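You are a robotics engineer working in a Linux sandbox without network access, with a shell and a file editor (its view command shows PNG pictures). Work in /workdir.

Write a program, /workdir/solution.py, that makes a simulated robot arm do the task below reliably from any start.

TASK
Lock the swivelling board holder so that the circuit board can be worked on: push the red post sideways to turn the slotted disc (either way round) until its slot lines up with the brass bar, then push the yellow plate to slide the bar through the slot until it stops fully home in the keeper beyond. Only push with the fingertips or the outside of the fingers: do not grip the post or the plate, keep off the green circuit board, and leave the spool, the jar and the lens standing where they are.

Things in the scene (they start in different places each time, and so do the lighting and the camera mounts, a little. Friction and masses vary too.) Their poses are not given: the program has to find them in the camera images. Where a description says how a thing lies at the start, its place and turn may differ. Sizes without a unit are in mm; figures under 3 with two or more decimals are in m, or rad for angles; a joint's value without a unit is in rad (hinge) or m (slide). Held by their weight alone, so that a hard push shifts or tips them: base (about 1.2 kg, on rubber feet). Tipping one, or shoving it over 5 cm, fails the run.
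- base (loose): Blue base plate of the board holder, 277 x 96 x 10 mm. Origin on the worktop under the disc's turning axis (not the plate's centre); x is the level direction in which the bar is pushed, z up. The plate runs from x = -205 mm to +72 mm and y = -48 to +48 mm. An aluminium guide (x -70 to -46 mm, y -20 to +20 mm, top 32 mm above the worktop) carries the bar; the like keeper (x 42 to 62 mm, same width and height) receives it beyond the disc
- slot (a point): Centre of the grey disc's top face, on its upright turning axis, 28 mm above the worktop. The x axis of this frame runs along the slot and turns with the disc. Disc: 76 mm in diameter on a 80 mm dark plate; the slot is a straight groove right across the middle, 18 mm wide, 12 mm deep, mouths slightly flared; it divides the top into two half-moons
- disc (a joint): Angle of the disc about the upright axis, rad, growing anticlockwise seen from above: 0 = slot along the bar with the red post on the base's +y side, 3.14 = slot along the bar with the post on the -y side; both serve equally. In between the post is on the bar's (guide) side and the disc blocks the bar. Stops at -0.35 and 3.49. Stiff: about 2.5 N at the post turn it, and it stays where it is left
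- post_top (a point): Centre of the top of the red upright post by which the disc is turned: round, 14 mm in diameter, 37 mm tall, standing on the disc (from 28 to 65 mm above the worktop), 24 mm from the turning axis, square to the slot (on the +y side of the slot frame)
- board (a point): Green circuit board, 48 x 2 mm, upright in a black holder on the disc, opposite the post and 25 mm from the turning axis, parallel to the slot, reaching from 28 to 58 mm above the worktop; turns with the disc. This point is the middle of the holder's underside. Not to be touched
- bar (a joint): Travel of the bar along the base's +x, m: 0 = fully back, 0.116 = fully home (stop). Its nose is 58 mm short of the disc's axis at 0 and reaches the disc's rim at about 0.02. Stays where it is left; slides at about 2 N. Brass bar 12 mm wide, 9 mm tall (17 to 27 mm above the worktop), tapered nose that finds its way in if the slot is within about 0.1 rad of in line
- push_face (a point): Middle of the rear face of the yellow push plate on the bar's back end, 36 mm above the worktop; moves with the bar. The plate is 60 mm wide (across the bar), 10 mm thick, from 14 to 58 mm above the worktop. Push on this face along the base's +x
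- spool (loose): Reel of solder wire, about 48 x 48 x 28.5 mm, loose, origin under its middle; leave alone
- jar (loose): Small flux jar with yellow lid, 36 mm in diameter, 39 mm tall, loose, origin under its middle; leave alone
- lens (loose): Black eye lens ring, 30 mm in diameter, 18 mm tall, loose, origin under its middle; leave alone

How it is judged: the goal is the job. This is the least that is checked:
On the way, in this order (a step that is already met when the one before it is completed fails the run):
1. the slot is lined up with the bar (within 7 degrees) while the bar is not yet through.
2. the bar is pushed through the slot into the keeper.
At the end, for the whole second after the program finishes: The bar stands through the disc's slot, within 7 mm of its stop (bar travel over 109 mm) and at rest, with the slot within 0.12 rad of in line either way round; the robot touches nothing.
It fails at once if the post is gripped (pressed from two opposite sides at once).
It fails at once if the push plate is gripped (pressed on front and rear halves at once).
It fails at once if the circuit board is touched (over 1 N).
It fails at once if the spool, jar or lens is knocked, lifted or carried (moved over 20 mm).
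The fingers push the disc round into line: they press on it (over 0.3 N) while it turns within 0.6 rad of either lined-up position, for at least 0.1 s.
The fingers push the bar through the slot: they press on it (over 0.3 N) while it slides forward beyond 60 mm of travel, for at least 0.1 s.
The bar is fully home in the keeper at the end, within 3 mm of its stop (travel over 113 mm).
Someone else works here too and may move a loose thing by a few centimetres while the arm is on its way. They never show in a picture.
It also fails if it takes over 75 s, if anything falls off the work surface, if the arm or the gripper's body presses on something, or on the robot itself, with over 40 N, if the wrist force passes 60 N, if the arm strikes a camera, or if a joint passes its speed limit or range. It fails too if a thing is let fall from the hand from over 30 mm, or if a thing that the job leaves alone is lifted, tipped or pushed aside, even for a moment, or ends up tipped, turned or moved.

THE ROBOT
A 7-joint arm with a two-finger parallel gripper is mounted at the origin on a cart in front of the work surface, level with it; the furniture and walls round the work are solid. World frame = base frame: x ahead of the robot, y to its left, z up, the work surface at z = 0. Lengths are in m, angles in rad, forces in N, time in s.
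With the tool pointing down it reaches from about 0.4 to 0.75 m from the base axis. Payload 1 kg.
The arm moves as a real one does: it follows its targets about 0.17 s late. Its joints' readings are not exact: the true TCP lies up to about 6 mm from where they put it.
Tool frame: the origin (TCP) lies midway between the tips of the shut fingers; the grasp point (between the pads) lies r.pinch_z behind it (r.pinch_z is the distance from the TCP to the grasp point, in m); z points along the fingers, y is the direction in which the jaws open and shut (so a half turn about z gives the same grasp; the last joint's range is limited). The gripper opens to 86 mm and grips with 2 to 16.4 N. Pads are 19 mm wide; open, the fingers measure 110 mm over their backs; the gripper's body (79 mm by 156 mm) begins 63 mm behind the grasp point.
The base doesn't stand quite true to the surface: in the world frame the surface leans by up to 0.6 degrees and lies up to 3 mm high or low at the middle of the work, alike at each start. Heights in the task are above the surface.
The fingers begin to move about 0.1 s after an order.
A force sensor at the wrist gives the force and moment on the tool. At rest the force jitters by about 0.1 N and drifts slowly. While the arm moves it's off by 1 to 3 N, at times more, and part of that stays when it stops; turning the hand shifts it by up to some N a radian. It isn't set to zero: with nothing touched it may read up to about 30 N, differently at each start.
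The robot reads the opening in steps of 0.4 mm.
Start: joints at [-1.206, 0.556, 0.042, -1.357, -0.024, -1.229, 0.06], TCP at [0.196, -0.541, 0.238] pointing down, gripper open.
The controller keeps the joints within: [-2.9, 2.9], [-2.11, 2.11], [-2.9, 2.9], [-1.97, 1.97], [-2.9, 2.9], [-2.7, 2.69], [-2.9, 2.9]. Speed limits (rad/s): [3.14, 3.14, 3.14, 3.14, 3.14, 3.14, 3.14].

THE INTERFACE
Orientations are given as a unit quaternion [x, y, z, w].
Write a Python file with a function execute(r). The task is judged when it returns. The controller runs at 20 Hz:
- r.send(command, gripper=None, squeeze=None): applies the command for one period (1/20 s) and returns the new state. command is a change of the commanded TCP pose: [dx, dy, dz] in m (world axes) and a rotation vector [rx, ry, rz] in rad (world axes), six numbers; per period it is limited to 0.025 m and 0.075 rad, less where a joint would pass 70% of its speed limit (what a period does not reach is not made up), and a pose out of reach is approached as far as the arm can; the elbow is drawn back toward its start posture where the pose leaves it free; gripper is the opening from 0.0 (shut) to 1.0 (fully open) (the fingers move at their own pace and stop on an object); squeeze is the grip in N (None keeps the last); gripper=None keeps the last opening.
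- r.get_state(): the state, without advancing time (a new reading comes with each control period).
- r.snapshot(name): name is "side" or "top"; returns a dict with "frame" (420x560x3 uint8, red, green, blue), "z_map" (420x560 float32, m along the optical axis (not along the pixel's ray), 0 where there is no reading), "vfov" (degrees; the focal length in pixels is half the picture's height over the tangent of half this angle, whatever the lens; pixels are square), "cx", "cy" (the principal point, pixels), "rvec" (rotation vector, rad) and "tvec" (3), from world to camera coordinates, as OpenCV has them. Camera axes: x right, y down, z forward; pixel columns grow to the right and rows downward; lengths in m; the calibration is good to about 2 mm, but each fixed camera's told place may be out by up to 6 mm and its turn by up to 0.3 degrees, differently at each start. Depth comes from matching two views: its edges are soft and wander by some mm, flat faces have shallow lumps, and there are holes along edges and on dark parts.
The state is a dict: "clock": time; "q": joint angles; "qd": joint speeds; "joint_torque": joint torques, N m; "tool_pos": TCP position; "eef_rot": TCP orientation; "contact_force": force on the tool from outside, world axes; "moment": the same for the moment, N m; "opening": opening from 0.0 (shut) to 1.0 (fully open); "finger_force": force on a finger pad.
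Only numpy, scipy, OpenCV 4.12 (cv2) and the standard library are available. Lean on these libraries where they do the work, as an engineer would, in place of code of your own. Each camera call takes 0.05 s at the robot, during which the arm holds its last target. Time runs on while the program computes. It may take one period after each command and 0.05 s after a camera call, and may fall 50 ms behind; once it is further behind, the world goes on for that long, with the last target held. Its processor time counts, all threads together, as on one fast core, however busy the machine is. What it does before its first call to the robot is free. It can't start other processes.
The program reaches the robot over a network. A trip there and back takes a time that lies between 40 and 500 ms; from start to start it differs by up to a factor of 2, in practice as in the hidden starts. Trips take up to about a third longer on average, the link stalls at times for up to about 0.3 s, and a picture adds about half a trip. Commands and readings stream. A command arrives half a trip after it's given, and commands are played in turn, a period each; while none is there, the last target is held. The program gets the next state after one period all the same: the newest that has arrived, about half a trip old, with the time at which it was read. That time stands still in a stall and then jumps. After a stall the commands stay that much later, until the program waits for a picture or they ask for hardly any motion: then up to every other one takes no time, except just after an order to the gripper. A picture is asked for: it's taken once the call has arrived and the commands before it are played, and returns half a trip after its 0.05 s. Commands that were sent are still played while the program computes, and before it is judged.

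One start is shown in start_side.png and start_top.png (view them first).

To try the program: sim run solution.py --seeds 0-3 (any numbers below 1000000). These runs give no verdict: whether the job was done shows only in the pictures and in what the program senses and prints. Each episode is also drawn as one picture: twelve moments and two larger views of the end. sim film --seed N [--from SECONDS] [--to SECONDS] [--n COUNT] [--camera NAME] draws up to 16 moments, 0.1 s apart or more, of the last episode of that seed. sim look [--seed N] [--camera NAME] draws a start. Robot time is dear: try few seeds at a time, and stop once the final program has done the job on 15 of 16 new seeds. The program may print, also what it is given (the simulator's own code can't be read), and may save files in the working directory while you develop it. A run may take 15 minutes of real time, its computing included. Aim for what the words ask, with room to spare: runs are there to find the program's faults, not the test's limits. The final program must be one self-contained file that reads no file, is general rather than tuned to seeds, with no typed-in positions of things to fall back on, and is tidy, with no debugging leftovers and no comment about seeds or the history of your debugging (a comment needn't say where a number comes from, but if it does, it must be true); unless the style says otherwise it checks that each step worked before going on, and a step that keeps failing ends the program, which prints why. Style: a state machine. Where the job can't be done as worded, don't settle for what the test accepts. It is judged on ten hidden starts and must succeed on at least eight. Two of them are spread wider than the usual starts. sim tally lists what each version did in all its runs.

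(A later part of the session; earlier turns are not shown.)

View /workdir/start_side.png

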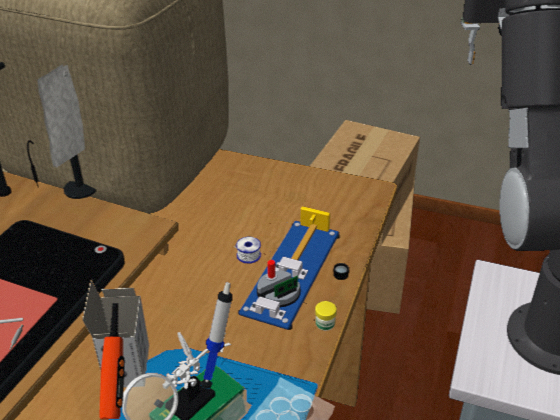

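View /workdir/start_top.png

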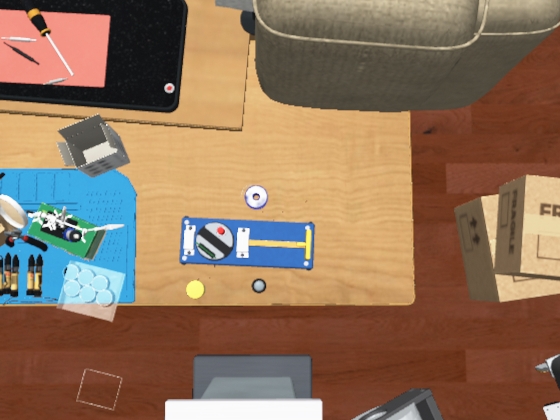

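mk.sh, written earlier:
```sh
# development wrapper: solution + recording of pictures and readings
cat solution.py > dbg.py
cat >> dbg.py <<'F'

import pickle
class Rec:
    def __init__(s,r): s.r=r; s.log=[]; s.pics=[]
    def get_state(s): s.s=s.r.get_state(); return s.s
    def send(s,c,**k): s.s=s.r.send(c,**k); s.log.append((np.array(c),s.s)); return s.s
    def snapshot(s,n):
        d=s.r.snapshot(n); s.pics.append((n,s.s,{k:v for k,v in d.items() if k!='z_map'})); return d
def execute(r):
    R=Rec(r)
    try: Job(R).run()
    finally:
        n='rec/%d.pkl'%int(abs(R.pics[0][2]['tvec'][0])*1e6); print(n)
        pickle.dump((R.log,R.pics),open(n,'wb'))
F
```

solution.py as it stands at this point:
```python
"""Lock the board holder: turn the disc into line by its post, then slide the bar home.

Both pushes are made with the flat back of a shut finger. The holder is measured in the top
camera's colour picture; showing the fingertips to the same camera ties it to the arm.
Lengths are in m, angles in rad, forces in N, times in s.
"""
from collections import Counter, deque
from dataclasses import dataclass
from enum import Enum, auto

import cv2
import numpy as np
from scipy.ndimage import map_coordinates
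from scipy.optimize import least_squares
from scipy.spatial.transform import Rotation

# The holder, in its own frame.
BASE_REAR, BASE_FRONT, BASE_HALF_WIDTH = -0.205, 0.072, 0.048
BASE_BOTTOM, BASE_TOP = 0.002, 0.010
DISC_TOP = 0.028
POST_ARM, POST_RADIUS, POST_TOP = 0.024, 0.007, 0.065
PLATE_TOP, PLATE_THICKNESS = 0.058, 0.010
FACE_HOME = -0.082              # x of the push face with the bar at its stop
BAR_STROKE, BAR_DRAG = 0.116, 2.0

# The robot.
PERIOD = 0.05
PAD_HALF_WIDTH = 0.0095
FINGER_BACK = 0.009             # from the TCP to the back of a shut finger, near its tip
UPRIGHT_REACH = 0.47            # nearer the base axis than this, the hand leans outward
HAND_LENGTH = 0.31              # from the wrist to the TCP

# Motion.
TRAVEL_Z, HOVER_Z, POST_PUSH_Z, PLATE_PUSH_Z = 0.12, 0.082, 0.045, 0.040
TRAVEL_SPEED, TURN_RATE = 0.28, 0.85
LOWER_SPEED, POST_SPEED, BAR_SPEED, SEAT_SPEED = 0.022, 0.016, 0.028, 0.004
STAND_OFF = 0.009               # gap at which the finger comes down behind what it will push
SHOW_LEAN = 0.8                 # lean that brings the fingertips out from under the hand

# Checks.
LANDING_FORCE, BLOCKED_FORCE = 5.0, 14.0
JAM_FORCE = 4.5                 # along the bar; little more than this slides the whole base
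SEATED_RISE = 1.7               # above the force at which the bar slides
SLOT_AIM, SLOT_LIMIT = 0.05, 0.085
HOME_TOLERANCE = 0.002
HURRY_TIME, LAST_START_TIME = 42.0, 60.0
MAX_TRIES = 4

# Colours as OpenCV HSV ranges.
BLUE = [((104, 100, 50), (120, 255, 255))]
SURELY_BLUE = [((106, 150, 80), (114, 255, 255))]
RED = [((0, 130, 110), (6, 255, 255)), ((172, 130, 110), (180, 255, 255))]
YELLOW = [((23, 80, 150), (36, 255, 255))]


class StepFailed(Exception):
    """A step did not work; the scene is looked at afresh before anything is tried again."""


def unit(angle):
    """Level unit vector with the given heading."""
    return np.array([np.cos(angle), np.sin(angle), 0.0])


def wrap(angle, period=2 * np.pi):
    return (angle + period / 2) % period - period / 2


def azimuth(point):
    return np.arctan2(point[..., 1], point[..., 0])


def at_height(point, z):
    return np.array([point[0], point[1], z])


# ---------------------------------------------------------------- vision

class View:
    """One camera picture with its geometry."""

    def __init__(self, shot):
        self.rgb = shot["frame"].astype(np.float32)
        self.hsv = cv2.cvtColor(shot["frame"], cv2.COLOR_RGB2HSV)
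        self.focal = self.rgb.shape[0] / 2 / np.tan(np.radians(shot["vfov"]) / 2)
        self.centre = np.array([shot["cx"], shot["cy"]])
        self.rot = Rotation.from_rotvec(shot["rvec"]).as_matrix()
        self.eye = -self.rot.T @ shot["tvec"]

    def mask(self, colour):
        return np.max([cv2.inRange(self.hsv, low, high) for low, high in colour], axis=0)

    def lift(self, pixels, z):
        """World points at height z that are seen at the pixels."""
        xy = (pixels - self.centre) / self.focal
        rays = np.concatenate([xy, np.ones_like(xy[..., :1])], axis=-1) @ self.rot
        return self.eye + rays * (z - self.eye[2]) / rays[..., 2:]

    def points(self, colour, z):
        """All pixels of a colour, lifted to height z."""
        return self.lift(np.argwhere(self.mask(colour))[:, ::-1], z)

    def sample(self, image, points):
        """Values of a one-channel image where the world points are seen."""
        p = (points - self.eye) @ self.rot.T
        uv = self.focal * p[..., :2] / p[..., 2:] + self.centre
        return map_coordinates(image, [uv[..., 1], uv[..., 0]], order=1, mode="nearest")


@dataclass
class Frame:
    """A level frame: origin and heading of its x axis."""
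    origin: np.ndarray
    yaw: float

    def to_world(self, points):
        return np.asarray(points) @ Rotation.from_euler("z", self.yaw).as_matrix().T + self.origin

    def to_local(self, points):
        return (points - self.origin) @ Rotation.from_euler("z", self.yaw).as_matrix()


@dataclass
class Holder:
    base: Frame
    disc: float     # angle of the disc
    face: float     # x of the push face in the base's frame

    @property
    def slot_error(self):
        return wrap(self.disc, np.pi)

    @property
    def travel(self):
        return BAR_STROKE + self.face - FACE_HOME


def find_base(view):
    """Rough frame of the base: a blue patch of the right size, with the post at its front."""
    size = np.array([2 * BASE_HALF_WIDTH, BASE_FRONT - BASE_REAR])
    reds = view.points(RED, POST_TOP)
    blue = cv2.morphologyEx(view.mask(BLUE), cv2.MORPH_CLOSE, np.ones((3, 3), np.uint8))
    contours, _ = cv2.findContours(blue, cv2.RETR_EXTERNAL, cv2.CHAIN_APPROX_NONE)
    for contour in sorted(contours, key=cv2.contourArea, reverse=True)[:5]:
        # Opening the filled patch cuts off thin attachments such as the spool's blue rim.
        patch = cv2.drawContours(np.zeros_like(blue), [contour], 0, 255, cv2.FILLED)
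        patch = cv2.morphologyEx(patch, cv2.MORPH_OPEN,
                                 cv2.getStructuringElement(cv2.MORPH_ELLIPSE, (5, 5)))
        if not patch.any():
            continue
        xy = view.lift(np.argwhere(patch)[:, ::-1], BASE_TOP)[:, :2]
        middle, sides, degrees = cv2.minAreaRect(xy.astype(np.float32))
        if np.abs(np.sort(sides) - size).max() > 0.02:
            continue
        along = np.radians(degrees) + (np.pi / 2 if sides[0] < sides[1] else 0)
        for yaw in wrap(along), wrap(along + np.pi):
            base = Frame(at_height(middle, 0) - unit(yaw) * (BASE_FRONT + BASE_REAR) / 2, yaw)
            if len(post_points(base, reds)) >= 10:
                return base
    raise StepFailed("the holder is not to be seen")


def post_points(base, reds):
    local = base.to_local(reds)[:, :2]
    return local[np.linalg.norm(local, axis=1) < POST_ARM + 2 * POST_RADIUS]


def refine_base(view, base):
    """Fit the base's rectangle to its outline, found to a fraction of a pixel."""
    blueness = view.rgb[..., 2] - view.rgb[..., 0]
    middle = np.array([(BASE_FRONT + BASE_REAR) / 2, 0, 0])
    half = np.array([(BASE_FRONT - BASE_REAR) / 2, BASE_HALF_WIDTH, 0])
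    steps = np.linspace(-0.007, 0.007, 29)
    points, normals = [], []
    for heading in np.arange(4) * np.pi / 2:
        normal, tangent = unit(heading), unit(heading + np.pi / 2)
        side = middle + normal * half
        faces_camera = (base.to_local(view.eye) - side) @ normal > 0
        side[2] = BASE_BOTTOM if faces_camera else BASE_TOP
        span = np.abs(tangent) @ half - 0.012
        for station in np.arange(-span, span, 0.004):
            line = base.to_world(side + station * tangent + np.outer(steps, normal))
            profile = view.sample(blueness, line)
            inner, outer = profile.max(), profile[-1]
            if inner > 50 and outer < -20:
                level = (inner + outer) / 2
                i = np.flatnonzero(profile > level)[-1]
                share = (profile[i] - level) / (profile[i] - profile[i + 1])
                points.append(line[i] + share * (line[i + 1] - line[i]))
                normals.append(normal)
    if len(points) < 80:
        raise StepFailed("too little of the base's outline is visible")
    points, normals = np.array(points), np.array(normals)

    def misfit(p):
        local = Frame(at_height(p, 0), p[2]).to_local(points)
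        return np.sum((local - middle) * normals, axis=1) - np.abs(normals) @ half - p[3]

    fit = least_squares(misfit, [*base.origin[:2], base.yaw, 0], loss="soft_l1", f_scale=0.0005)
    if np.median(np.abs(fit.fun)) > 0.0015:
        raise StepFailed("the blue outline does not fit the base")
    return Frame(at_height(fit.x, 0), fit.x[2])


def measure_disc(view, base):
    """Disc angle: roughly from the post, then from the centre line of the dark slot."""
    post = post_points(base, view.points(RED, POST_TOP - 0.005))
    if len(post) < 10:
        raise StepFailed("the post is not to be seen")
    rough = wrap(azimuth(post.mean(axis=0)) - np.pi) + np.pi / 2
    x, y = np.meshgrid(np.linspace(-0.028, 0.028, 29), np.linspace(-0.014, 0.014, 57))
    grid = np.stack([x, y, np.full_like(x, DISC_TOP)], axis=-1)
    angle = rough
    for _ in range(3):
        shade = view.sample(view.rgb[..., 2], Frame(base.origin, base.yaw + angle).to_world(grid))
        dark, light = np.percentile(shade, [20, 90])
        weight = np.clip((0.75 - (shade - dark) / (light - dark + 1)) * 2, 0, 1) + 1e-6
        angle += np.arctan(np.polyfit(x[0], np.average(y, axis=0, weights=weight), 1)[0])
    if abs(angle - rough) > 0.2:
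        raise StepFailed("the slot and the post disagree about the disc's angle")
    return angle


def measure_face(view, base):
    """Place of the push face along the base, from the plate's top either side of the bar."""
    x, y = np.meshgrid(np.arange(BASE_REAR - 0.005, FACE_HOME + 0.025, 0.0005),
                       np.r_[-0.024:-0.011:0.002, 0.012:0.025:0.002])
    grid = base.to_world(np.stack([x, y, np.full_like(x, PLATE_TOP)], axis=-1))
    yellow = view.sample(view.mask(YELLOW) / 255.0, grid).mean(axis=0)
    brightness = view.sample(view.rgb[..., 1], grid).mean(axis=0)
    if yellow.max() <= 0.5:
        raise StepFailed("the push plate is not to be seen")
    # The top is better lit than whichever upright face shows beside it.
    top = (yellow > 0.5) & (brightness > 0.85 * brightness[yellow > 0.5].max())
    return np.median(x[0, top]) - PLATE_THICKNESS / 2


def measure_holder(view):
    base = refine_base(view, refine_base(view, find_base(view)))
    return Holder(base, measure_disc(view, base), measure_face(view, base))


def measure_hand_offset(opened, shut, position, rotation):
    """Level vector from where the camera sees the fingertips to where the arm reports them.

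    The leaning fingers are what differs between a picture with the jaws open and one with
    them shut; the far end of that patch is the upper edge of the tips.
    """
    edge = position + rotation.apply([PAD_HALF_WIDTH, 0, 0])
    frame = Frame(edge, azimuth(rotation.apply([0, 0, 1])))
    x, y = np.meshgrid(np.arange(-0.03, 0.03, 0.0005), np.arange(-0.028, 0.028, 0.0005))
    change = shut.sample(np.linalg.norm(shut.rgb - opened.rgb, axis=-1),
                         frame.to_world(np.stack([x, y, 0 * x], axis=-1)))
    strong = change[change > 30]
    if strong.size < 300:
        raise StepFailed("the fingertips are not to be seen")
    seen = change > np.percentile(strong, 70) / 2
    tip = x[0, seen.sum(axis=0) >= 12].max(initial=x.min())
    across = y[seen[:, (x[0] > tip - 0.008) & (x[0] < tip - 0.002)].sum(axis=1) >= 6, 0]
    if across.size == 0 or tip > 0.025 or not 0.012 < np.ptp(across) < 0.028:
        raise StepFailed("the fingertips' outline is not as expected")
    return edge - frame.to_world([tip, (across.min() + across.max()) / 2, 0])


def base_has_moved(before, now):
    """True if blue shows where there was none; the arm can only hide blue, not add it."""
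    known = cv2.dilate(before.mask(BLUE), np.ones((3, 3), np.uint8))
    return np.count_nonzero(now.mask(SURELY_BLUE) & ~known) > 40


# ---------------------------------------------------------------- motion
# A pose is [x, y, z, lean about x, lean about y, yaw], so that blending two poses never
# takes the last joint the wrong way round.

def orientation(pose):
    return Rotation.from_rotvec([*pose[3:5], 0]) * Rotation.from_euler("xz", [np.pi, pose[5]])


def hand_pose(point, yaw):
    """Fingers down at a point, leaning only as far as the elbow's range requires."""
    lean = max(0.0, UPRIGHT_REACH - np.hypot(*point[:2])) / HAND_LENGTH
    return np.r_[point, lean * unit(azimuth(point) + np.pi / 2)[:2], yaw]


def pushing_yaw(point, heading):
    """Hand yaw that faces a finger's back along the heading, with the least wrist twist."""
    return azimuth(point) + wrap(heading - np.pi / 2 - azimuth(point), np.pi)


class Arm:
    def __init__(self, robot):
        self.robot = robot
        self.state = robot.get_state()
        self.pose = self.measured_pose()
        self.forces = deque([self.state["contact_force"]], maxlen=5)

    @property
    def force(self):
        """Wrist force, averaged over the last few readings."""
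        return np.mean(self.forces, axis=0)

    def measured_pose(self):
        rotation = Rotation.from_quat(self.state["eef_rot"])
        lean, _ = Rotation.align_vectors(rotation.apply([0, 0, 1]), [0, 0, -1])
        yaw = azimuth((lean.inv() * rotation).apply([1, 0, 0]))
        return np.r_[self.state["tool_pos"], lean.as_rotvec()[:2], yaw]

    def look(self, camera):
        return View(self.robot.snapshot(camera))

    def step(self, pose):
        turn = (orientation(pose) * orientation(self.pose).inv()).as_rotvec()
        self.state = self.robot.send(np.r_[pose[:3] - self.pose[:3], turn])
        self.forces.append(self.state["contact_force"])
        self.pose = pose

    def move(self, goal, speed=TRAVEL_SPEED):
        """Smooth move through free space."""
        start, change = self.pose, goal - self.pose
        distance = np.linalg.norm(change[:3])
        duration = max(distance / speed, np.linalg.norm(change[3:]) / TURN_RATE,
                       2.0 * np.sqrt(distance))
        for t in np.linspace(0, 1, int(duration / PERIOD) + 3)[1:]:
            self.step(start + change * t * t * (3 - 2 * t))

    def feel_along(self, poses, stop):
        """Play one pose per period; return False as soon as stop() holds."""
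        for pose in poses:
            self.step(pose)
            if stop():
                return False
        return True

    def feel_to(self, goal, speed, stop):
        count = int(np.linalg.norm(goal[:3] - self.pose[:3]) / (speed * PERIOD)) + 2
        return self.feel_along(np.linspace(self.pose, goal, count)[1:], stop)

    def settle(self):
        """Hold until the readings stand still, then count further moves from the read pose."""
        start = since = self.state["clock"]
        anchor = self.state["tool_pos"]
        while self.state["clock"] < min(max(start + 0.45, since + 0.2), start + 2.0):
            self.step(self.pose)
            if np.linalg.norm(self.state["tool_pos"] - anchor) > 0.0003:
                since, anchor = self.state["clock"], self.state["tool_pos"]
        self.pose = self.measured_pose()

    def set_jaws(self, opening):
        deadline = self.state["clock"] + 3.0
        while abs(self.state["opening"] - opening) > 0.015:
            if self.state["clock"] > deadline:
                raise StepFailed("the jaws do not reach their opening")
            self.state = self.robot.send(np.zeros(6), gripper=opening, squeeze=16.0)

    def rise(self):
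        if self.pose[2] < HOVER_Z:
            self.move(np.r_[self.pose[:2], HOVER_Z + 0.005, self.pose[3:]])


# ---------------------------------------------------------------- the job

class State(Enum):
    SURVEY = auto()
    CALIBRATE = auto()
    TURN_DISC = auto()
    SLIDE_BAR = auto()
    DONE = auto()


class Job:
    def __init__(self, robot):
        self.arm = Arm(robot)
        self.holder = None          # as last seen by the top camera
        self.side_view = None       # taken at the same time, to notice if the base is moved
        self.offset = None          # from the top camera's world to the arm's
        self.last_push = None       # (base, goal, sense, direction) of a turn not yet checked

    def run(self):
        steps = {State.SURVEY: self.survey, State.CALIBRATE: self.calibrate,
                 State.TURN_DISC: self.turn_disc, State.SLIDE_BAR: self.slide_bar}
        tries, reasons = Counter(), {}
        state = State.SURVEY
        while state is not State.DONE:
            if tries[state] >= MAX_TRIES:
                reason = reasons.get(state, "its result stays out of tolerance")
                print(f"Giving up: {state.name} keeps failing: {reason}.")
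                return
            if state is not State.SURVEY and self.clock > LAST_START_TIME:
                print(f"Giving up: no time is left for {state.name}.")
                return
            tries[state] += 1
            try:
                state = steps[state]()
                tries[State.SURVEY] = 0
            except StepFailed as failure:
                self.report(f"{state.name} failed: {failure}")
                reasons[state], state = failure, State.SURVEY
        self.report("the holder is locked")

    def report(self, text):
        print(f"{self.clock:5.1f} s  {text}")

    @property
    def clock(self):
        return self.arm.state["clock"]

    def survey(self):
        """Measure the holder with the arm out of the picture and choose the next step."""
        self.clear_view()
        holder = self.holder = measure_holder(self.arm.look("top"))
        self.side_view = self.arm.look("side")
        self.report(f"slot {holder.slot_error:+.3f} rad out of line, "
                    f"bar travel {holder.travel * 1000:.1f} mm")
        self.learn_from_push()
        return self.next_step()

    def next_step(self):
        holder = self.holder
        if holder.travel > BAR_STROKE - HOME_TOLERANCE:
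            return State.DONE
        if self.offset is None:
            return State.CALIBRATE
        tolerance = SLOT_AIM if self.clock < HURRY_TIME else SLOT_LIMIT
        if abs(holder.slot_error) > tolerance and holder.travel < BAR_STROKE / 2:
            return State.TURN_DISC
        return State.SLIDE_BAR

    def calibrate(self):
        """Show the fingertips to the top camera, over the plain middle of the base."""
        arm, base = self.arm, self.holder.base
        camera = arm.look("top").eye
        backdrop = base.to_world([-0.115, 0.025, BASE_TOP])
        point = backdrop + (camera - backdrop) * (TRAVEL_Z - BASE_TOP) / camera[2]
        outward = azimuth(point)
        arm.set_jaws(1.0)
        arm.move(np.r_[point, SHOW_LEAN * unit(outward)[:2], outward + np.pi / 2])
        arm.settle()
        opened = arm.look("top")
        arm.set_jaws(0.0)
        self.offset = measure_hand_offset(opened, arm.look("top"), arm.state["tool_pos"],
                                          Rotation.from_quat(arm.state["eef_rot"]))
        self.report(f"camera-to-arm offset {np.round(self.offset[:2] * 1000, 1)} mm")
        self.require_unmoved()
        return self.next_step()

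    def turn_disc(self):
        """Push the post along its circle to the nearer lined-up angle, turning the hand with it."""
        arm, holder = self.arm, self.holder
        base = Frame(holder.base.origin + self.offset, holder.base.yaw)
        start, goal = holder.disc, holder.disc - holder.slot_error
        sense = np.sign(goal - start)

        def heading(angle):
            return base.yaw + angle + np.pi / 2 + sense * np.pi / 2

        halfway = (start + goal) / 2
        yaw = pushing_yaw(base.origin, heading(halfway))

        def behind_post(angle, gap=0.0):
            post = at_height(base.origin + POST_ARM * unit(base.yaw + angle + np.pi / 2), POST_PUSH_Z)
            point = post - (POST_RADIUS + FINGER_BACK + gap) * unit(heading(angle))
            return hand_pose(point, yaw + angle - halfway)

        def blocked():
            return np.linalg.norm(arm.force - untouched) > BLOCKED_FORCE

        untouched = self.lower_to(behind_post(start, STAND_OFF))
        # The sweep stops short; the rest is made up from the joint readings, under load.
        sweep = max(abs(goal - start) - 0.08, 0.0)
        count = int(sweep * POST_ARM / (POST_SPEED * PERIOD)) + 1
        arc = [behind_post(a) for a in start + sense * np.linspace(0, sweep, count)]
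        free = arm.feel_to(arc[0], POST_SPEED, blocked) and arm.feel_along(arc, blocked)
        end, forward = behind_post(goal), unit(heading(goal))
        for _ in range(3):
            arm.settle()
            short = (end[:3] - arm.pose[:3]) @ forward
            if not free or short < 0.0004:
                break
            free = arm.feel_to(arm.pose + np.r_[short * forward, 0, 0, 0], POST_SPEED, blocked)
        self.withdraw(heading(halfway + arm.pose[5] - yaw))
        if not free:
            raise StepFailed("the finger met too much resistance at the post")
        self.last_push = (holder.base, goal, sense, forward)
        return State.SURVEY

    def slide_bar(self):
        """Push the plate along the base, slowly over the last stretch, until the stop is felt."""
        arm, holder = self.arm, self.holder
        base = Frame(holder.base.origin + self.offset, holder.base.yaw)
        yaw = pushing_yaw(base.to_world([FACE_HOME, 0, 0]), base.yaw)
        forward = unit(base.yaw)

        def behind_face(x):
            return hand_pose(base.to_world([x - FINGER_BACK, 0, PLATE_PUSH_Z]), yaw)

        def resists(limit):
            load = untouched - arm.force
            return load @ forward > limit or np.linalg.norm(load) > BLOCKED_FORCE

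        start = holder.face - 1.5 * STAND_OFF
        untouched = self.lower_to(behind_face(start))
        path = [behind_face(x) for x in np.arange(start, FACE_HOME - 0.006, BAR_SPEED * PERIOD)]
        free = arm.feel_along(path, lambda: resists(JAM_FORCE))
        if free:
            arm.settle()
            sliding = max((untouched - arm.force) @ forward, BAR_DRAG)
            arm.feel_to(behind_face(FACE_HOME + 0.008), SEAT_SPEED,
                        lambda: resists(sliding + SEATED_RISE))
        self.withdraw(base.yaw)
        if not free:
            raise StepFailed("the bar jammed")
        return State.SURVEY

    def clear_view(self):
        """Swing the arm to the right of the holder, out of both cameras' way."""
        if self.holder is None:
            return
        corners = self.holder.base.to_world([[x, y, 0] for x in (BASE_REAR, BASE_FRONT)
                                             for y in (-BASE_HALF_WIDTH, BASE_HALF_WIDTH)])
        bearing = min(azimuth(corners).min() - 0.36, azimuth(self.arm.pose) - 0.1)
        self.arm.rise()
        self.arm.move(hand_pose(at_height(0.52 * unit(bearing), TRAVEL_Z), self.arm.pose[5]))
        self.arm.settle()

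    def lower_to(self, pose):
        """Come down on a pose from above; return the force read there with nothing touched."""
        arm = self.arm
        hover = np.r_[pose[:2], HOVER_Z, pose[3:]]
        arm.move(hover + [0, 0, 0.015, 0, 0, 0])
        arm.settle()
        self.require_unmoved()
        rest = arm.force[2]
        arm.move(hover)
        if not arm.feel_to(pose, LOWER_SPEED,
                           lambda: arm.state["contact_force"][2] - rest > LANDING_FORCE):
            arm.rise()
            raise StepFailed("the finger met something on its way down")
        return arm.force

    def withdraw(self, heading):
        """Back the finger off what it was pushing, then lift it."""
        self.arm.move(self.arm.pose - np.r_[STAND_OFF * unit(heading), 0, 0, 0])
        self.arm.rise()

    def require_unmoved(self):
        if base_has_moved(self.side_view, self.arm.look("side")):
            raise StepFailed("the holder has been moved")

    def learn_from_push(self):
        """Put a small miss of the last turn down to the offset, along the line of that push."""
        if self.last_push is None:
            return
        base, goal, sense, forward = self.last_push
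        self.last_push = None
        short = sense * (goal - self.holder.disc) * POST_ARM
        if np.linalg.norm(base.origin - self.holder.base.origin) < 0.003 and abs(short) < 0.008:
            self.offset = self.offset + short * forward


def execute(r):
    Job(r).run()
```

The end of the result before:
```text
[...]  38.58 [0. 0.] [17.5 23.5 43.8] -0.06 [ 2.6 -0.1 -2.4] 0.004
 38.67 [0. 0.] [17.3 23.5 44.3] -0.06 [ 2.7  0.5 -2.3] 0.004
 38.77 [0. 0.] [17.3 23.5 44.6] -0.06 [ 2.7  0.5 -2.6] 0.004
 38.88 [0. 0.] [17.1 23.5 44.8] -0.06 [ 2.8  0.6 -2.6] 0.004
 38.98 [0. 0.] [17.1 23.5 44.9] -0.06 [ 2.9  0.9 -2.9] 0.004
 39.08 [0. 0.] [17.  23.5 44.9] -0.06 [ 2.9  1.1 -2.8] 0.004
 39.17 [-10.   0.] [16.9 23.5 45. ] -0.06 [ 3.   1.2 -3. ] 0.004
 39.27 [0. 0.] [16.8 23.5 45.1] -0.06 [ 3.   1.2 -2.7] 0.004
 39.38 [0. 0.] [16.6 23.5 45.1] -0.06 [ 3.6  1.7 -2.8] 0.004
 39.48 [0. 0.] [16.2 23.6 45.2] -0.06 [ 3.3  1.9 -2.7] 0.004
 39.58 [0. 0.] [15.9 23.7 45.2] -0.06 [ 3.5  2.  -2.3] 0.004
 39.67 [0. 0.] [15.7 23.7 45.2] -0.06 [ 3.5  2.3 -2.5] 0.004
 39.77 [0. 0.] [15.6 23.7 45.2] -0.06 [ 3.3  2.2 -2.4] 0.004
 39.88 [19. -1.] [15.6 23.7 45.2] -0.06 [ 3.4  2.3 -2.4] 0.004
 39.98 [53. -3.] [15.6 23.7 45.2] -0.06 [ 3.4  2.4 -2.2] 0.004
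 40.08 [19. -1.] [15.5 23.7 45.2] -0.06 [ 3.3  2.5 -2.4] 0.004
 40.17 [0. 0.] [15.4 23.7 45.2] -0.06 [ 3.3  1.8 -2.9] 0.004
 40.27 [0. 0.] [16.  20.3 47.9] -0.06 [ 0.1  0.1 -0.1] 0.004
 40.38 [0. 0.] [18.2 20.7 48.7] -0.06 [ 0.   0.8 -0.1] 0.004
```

```bash
cd /workdir; cat > an4.py <<'E'
import pickle,sys,numpy as np
for fn in sys.argv[1:]:
    log,pics=pickle.load(open(fn,'rb'));print(fn)
    C=np.cumsum([c[:3] for c,s in log],0)+pics[0][1]['tool_pos'];P=np.array([s['tool_pos'] for c,s in log]);T=[s['clock'] for c,s in log]
    z=[np.abs(c).max()<1e-9 for c,s in log];i=0
    while i<len(z):
        j=i
        while j<len(z) and z[j]: j+=1
        if j-i>7: print(' t %.1f dur %.2f'%(T[i],T[j-1]-T[i]),*[((P[k]-C[k])*1000).round(1) for k in (min(i+8,j-1),j-1)])
        i=j+1
E
python3 an4.py rec/52835.pkl rec/55470.pkl rec/81663.pkl rec/85122.pkl
```

```text
rec/52835.pkl
 t 3.9 dur 2.23 [ 0.3 -4.2  3.3] [ 0.1 -3.7  3. ]
 t 10.8 dur 0.90 [ 0.4 -2.5  1.4] [ 0.2 -3.8  3. ]
 t 16.6 dur 1.10 [-1.7 -6.8  2.2] [ 0.5 -3.8  3.3]
 t 17.8 dur 0.45 [ 1.  -4.2  3.3] [ 0.9 -4.1  3.3]
 t 20.5 dur 1.35 [ 0.8 -3.7  4.6] [ 0.  -3.6  2.9]
 t 23.7 dur 0.90 [-0.8 -5.1  3. ] [ 0. -4.  3.]
 t 27.4 dur 0.50 [-0.7 -5.7  3.1] [-0.7 -5.7  3.1]
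 t 28.3 dur 0.95 [ 0.6 -4.1  3.2] [ 0.5 -2.9  3.2]
 t 31.5 dur 1.95 [ 1.6 -3.1  4.2] [-0.1 -3.5  2.9]
 t 35.4 dur 1.55 [-0.8 -5.4  2.9] [ 0.1 -3.5  3. ]
 t 40.0 dur 1.00 [-1.9 -4.8  0.9] [-0.6 -5.8  3.4]
 t 43.4 dur 1.95 [ 2.1 -3.1  4.5] [-0.7 -3.   2.5]
 t 46.7 dur 0.65 [-0.8 -4.3  3. ] [-0.5 -4.4  3.1]
 t 54.1 dur 0.50 [ 0.3 -3.9  3.1] [ 0.4 -3.9  3.1]
 t 59.1 dur 1.10 [ 1.1 -2.4  3.2] [ 0.2 -4.   3.9]
rec/55470.pkl
 t 4.6 dur 1.86 [-1.2 -3.1  2.8] [ 0.1 -3.7  2.9]
 t 8.6 dur 1.40 [-0.8 -2.5  3.1] [ 0.2 -3.8  3. ]
 t 13.8 dur 0.65 [-0.2 -3.4  3.4] [-0.5 -3.3  3.2]
 t 14.7 dur 1.30 [-1.1 -4.1  1.6] [ 0.  -3.7  3. ]
 t 18.2 dur 1.95 [-0.1 -3.   3.9] [ 0.1 -3.8  3. ]
 t 22.0 dur 1.95 [-0.7 -5.4  3.8] [ 0.6 -3.5  2.7]
 t 26.8 dur 0.60 [-0.1 -3.4  2.8] [-0.  -3.5  2.9]
 t 27.5 dur 0.40 [-0.3 -4.7  3.2] [-0.3 -4.7  3.2]
 t 28.1 dur 0.80 [-0.5 -4.   3.1] [-0.3 -3.5  3.1]
 t 31.1 dur 0.85 [-0.2 -3.1  3.8] [ 0.1 -3.6  3.1]
 t 34.0 dur 1.35 [-0.5 -5.2  3.2] [ 0.5 -2.6  2.7]
 t 38.2 dur 0.90 [ 0.2 -2.2  1.5] [ 0.  -2.7  2.6]
 t 39.2 dur 0.60 [-0.2 -2.7  2.9] [-0.3 -2.8  2.8]
 t 42.2 dur 1.05 [ 0.3 -2.7  3.7] [ 0.1 -3.7  3. ]
 t 44.6 dur 0.90 [-0.  -4.6  2.3] [ 0.  -3.8  3.1]
 t 52.2 dur 0.45 [ 0.3 -4.   3.1] [ 0.4 -4.   3.1]
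 t 57.4 dur 1.25 [-1.1 -3.2  5.2] [ 0.2 -3.9  3. ]
rec/81663.pkl
 t 4.6 dur 1.89 [ 0.3 -4.5  3.3] [ 0.  -3.6  2.5]
 t 8.9 dur 1.65 [-0.6 -2.8  5.3] [ 0.1 -3.8  3. ]
 t 15.1 dur 1.95 [-2.1 -4.3  3.5] [ 0.4 -3.8  3.1]
 t 17.2 dur 0.65 [-0.4 -3.9  2.8] [-0.4 -3.9  2.9]
 t 17.9 dur 0.40 [-1.  -4.3  2.9] [-1.  -4.3  2.9]
 t 20.6 dur 1.20 [ 0.4 -2.7  3.8] [ 0.5 -3.9  4. ]
 t 23.4 dur 1.10 [ 0.1 -4.7  2.3] [ 0.2 -3.8  3.1]
 t 31.1 dur 1.15 [ 0.2 -4.   3.1] [ 1.4 -2.4  3. ]
 t 36.4 dur 1.35 [-0.2 -3.5  4.3] [ 0.1 -3.8  3.1]
rec/85122.pkl
 t 4.1 dur 1.51 [ 0.2 -3.8  3.2] [ 0.2 -3.7  3. ]
 t 9.5 dur 0.90 [ 1.6 -1.9  1.7] [ 0.2 -3.8  3.1]
 t 14.0 dur 1.40 [-3.2 -6.3 -0.4] [ 0.7 -3.2  3.6]
 t 15.6 dur 1.85 [ 0.8 -3.1  4.8] [-0.  -3.7  2.9]
 t 17.6 dur 0.40 [ 0.1 -3.8  3. ] [ 0.1 -3.8  3. ]
 t 20.2 dur 0.90 [-0.5 -3.8  4.2] [-0.1 -4.   3.1]
 t 22.4 dur 1.05 [ 0.4 -4.3  2.7] [-0.3 -3.6  3.2]
 t 30.1 dur 0.40 [ 0.4 -4.1  3.2] [ 0.4 -4.1  3.2]
 t 35.0 dur 1.15 [-0.1 -3.3  3.8] [ 0.2 -3.8  3. ]
```

```bash
cd /workdir; python3 - <<'E'
s=open('solution.py').read()
def rep(a,b):
    global s
    assert s.count(a)==1,a
    s=s.replace(a,b)
def between(a,b,new):
    global s
    i=s.index(a);j=s.index(b,i) if b else len(s);s=s[:i]+new+s[j:]
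rep("FINGER_BACK = 0.009 ","FINGER_BACK = 0.0084")
rep("0.12, 0.082, 0.045, 0.040","0.12, 0.085, 0.049, 0.042")
rep("BAR_SPEED, SEAT_SPEED = 0.022, 0.016,","BAR_SPEED, CREEP_SPEED = 0.022, 0.014,")
rep("SEAT_SPEED,\n","CREEP_SPEED,\n")
rep("SLOT_AIM, SLOT_LIMIT = 0.05,","SLOT_AIM, SLOT_LIMIT = 0.06,")
rep("42.0, 60.0","44.0, 60.0")
between("    def settle(self)","    def set_jaws",'''    def hold(self, duration):
        for _ in range(round(duration / PERIOD)):
            self.step(self.pose)

    def rezero(self):
        """Count further moves from the read pose.

        The joints stick and take a second or two to close on their target, so this is only
        right after a long hold in free space.
        """
        self.pose = self.measured_pose()

''')
rep('''        arm.settle()
        opened =''','''        arm.hold(1.0)
        opened =''')
rep('''        arm.set_jaws(0.0)
''','''        arm.set_jaws(0.0)
        arm.hold(0.3)
        arm.rezero()
''')
between("        # The sweep stops short","    def slide_bar",'''        fine = min(abs(goal - start), 0.16)
        sweep = abs(goal - start) - fine
        turns = np.r_[np.arange(0, sweep, POST_SPEED * PERIOD / POST_ARM),
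                      np.arange(sweep, sweep + fine, CREEP_SPEED * PERIOD / POST_ARM)]
        end, forward = behind_post(goal), unit(heading(goal))
        arc = [behind_post(start + sense * turn) for turn in turns] + [end]
        if arm.feel_to(arc[0], POST_SPEED, blocked) and arm.feel_along(arc, blocked):
            # Wait for the joints to catch up, and no longer.
            arm.feel_along([end] * round(2.5 / PERIOD),
                           lambda: (end[:3] - arm.state["tool_pos"]) @ forward < 0.0005)
        free = not blocked()
        furthest = self.withdraw(heading(halfway + arm.pose[5] - yaw))
        if not free:
            raise StepFailed("the finger met too much resistance at the post")
        self.last_push = (furthest + (POST_RADIUS + FINGER_BACK) * forward, forward)
        return State.SURVEY

''')
rep("            post = at_height(base.origin + POST_ARM * unit(base.yaw + angle + np.pi / 2), POST_PUSH_Z)\n","            post = at_height(post_position(base, angle), POST_PUSH_Z)\n")
rep("def find_base(view):",'''def post_position(base, disc):
    return base.origin + POST_ARM * unit(base.yaw + disc + np.pi / 2)


def find_base(view):''')
rep("            arm.settle()\n            sliding","            arm.hold(0.5)\n            sliding")
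rep("        self.arm.settle()\n","        self.arm.hold(0.3)\n")
rep("        arm.settle()\n        self.require","        arm.hold(0.7)\n        self.require")
between("    def withdraw","    def require_unmoved",'''    def withdraw(self, heading):
        """Back the finger off what it was pushing and lift it; return the furthest it got."""
        arm, forward = self.arm, unit(heading)
        arm.move(arm.pose - np.r_[STAND_OFF * forward, 0, 0, 0])
        arm.hold(0.2)
        arm.rise()
        return max(arm.trail, key=lambda point: point @ forward)

''')
rep('''        self.forces.append(self.state["contact_force"])
''','''        self.forces.append(self.state["contact_force"])
        self.trail.append(self.state["tool_pos"])
''')
rep('''maxlen=5)
''','''maxlen=5)
        self.trail = deque(maxlen=30)
''')
rep("# (base, goal, sense, direction) of a turn not yet checked","# where the arm thinks it left the post, and which way it pushed")
between("    def learn_from_push","def execute",'''    def learn_from_push(self):
        """Refine the offset along the last push, from where the camera sees the post was left."""
        if self.last_push is None:
            return
        (expected, forward), self.last_push = self.last_push, None
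        miss = expected - post_position(self.holder.base, self.holder.disc) - self.offset
        if np.linalg.norm(miss[:2]) < 0.01:
            self.offset = self.offset + (miss @ forward) * forward


''')
open('solution.py','w').write(s)
E
grep -n settle solution.py; sh mk.sh; mkdir -p old; mv rec/* old; sim run dbg.py --seeds 4-5;  sim run dbg.py --seeds 8-11
```

```text
seed 4: ran (44.74 s)
  peaks (forces smoothed over 0.04 s; joint_speed as a share of its limit): {'wrist_N': 5.93, 'joint_speed': 0.45}
  printed:
      0.0 s  slot -1.363 rad out of line, bar travel 4.8 mm
      6.0 s  camera-to-arm offset [ 4.5 -8.2] mm
     19.9 s  slot -0.106 rad out of line, bar travel 4.8 mm
     28.9 s  slot +0.001 rad out of line, bar travel 4.8 mm
     43.0 s  slot +0.001 rad out of line, bar travel 116.3 mm
     43.0 s  the holder is locked
    rec/52835.pkl
seed 5: ran (32.6 s, 0.05 s of it while the program computed)
  peaks (forces smoothed over 0.04 s; joint_speed as a share of its limit): {'wrist_N': 6.39, 'joint_speed': 0.54}
  printed:
      0.0 s  slot +0.706 rad out of line, bar travel 4.5 mm
      6.1 s  camera-to-arm offset [ 0.4 -4.7] mm
     16.7 s  slot +0.035 rad out of line, bar travel 4.8 mm
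     30.8 s  slot +0.035 rad out of line, bar travel 116.0 mm
     30.8 s  the holder is locked
    rec/55470.pkl
seed 4 drawn, picture: /workdir/pics/film_15_4.png
seed 5 drawn, picture: /workdir/pics/film_15_5.png
2 run
seed 8: ran (33.95 s, 0.07 s of it while the program computed)
  peaks (forces smoothed over 0.04 s; joint_speed as a share of its limit): {'wrist_N': 6.39, 'joint_speed': 0.47}
  printed:
      0.0 s  slot -0.854 rad out of line, bar travel 4.3 mm
      6.1 s  camera-to-arm offset [ 0.5 -0.1] mm
     18.5 s  slot +0.004 rad out of line, bar travel 4.3 mm
     32.3 s  slot +0.004 rad out of line, bar travel 116.0 mm
     32.3 s  the holder is locked
    rec/61674.pkl
seed 9: ran (42.94 s)
  peaks (forces smoothed over 0.04 s; joint_speed as a share of its limit): {'wrist_N': 5.17, 'joint_speed': 0.45}
  printed:
      0.0 s  slot -1.152 rad out of line, bar travel 10.8 mm
      5.9 s  camera-to-arm offset [-5.9 -5.4] mm
     18.4 s  slot +0.090 rad out of line, bar travel 10.5 mm
     27.3 s  slot -0.008 rad out of line, bar travel 10.5 mm
     41.3 s  slot -0.007 rad out of line, bar travel 116.0 mm
     41.3 s  the holder is locked
    rec/53219.pkl
seed 10: ran (36.58 s, 0.35 s of it while the program computed)
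  peaks (forces smoothed over 0.04 s; joint_speed as a share of its limit): {'wrist_N': 5.93, 'joint_speed': 0.45}
  printed:
      0.0 s  slot -1.547 rad out of line, bar travel 1.0 mm
      6.5 s  camera-to-arm offset [ 0.6 -5.5] mm
     20.8 s  slot -0.039 rad out of line, bar travel 1.0 mm
     34.8 s  slot -0.040 rad out of line, bar travel 115.3 mm
     34.8 s  the holder is locked
    rec/69048.pkl
seed 11: ran (33.65 s, 0.72 s of it while the program computed)
  peaks (forces smoothed over 0.04 s; joint_speed as a share of its limit): {'wrist_N': 6.8, 'joint_speed': 0.51}
  printed:
      0.0 s  slot +0.887 rad out of line, bar travel 11.8 mm
      6.9 s  camera-to-arm offset [ 7.7 -2.9] mm
     18.0 s  slot -0.038 rad out of line, bar travel 11.8 mm
     31.9 s  slot -0.038 rad out of line, bar travel 116.5 mm
     31.9 s  the holder is locked
    rec/66784.pkl
seed 8 drawn, picture: /workdir/pics/film_19_8.png
seed 9 drawn, picture: /workdir/pics/film_19_9.png
seed 10 drawn, picture: /workdir/pics/film_19_10.png
seed 11 drawn, picture: /workdir/pics/film_19_11.png
4 run
```

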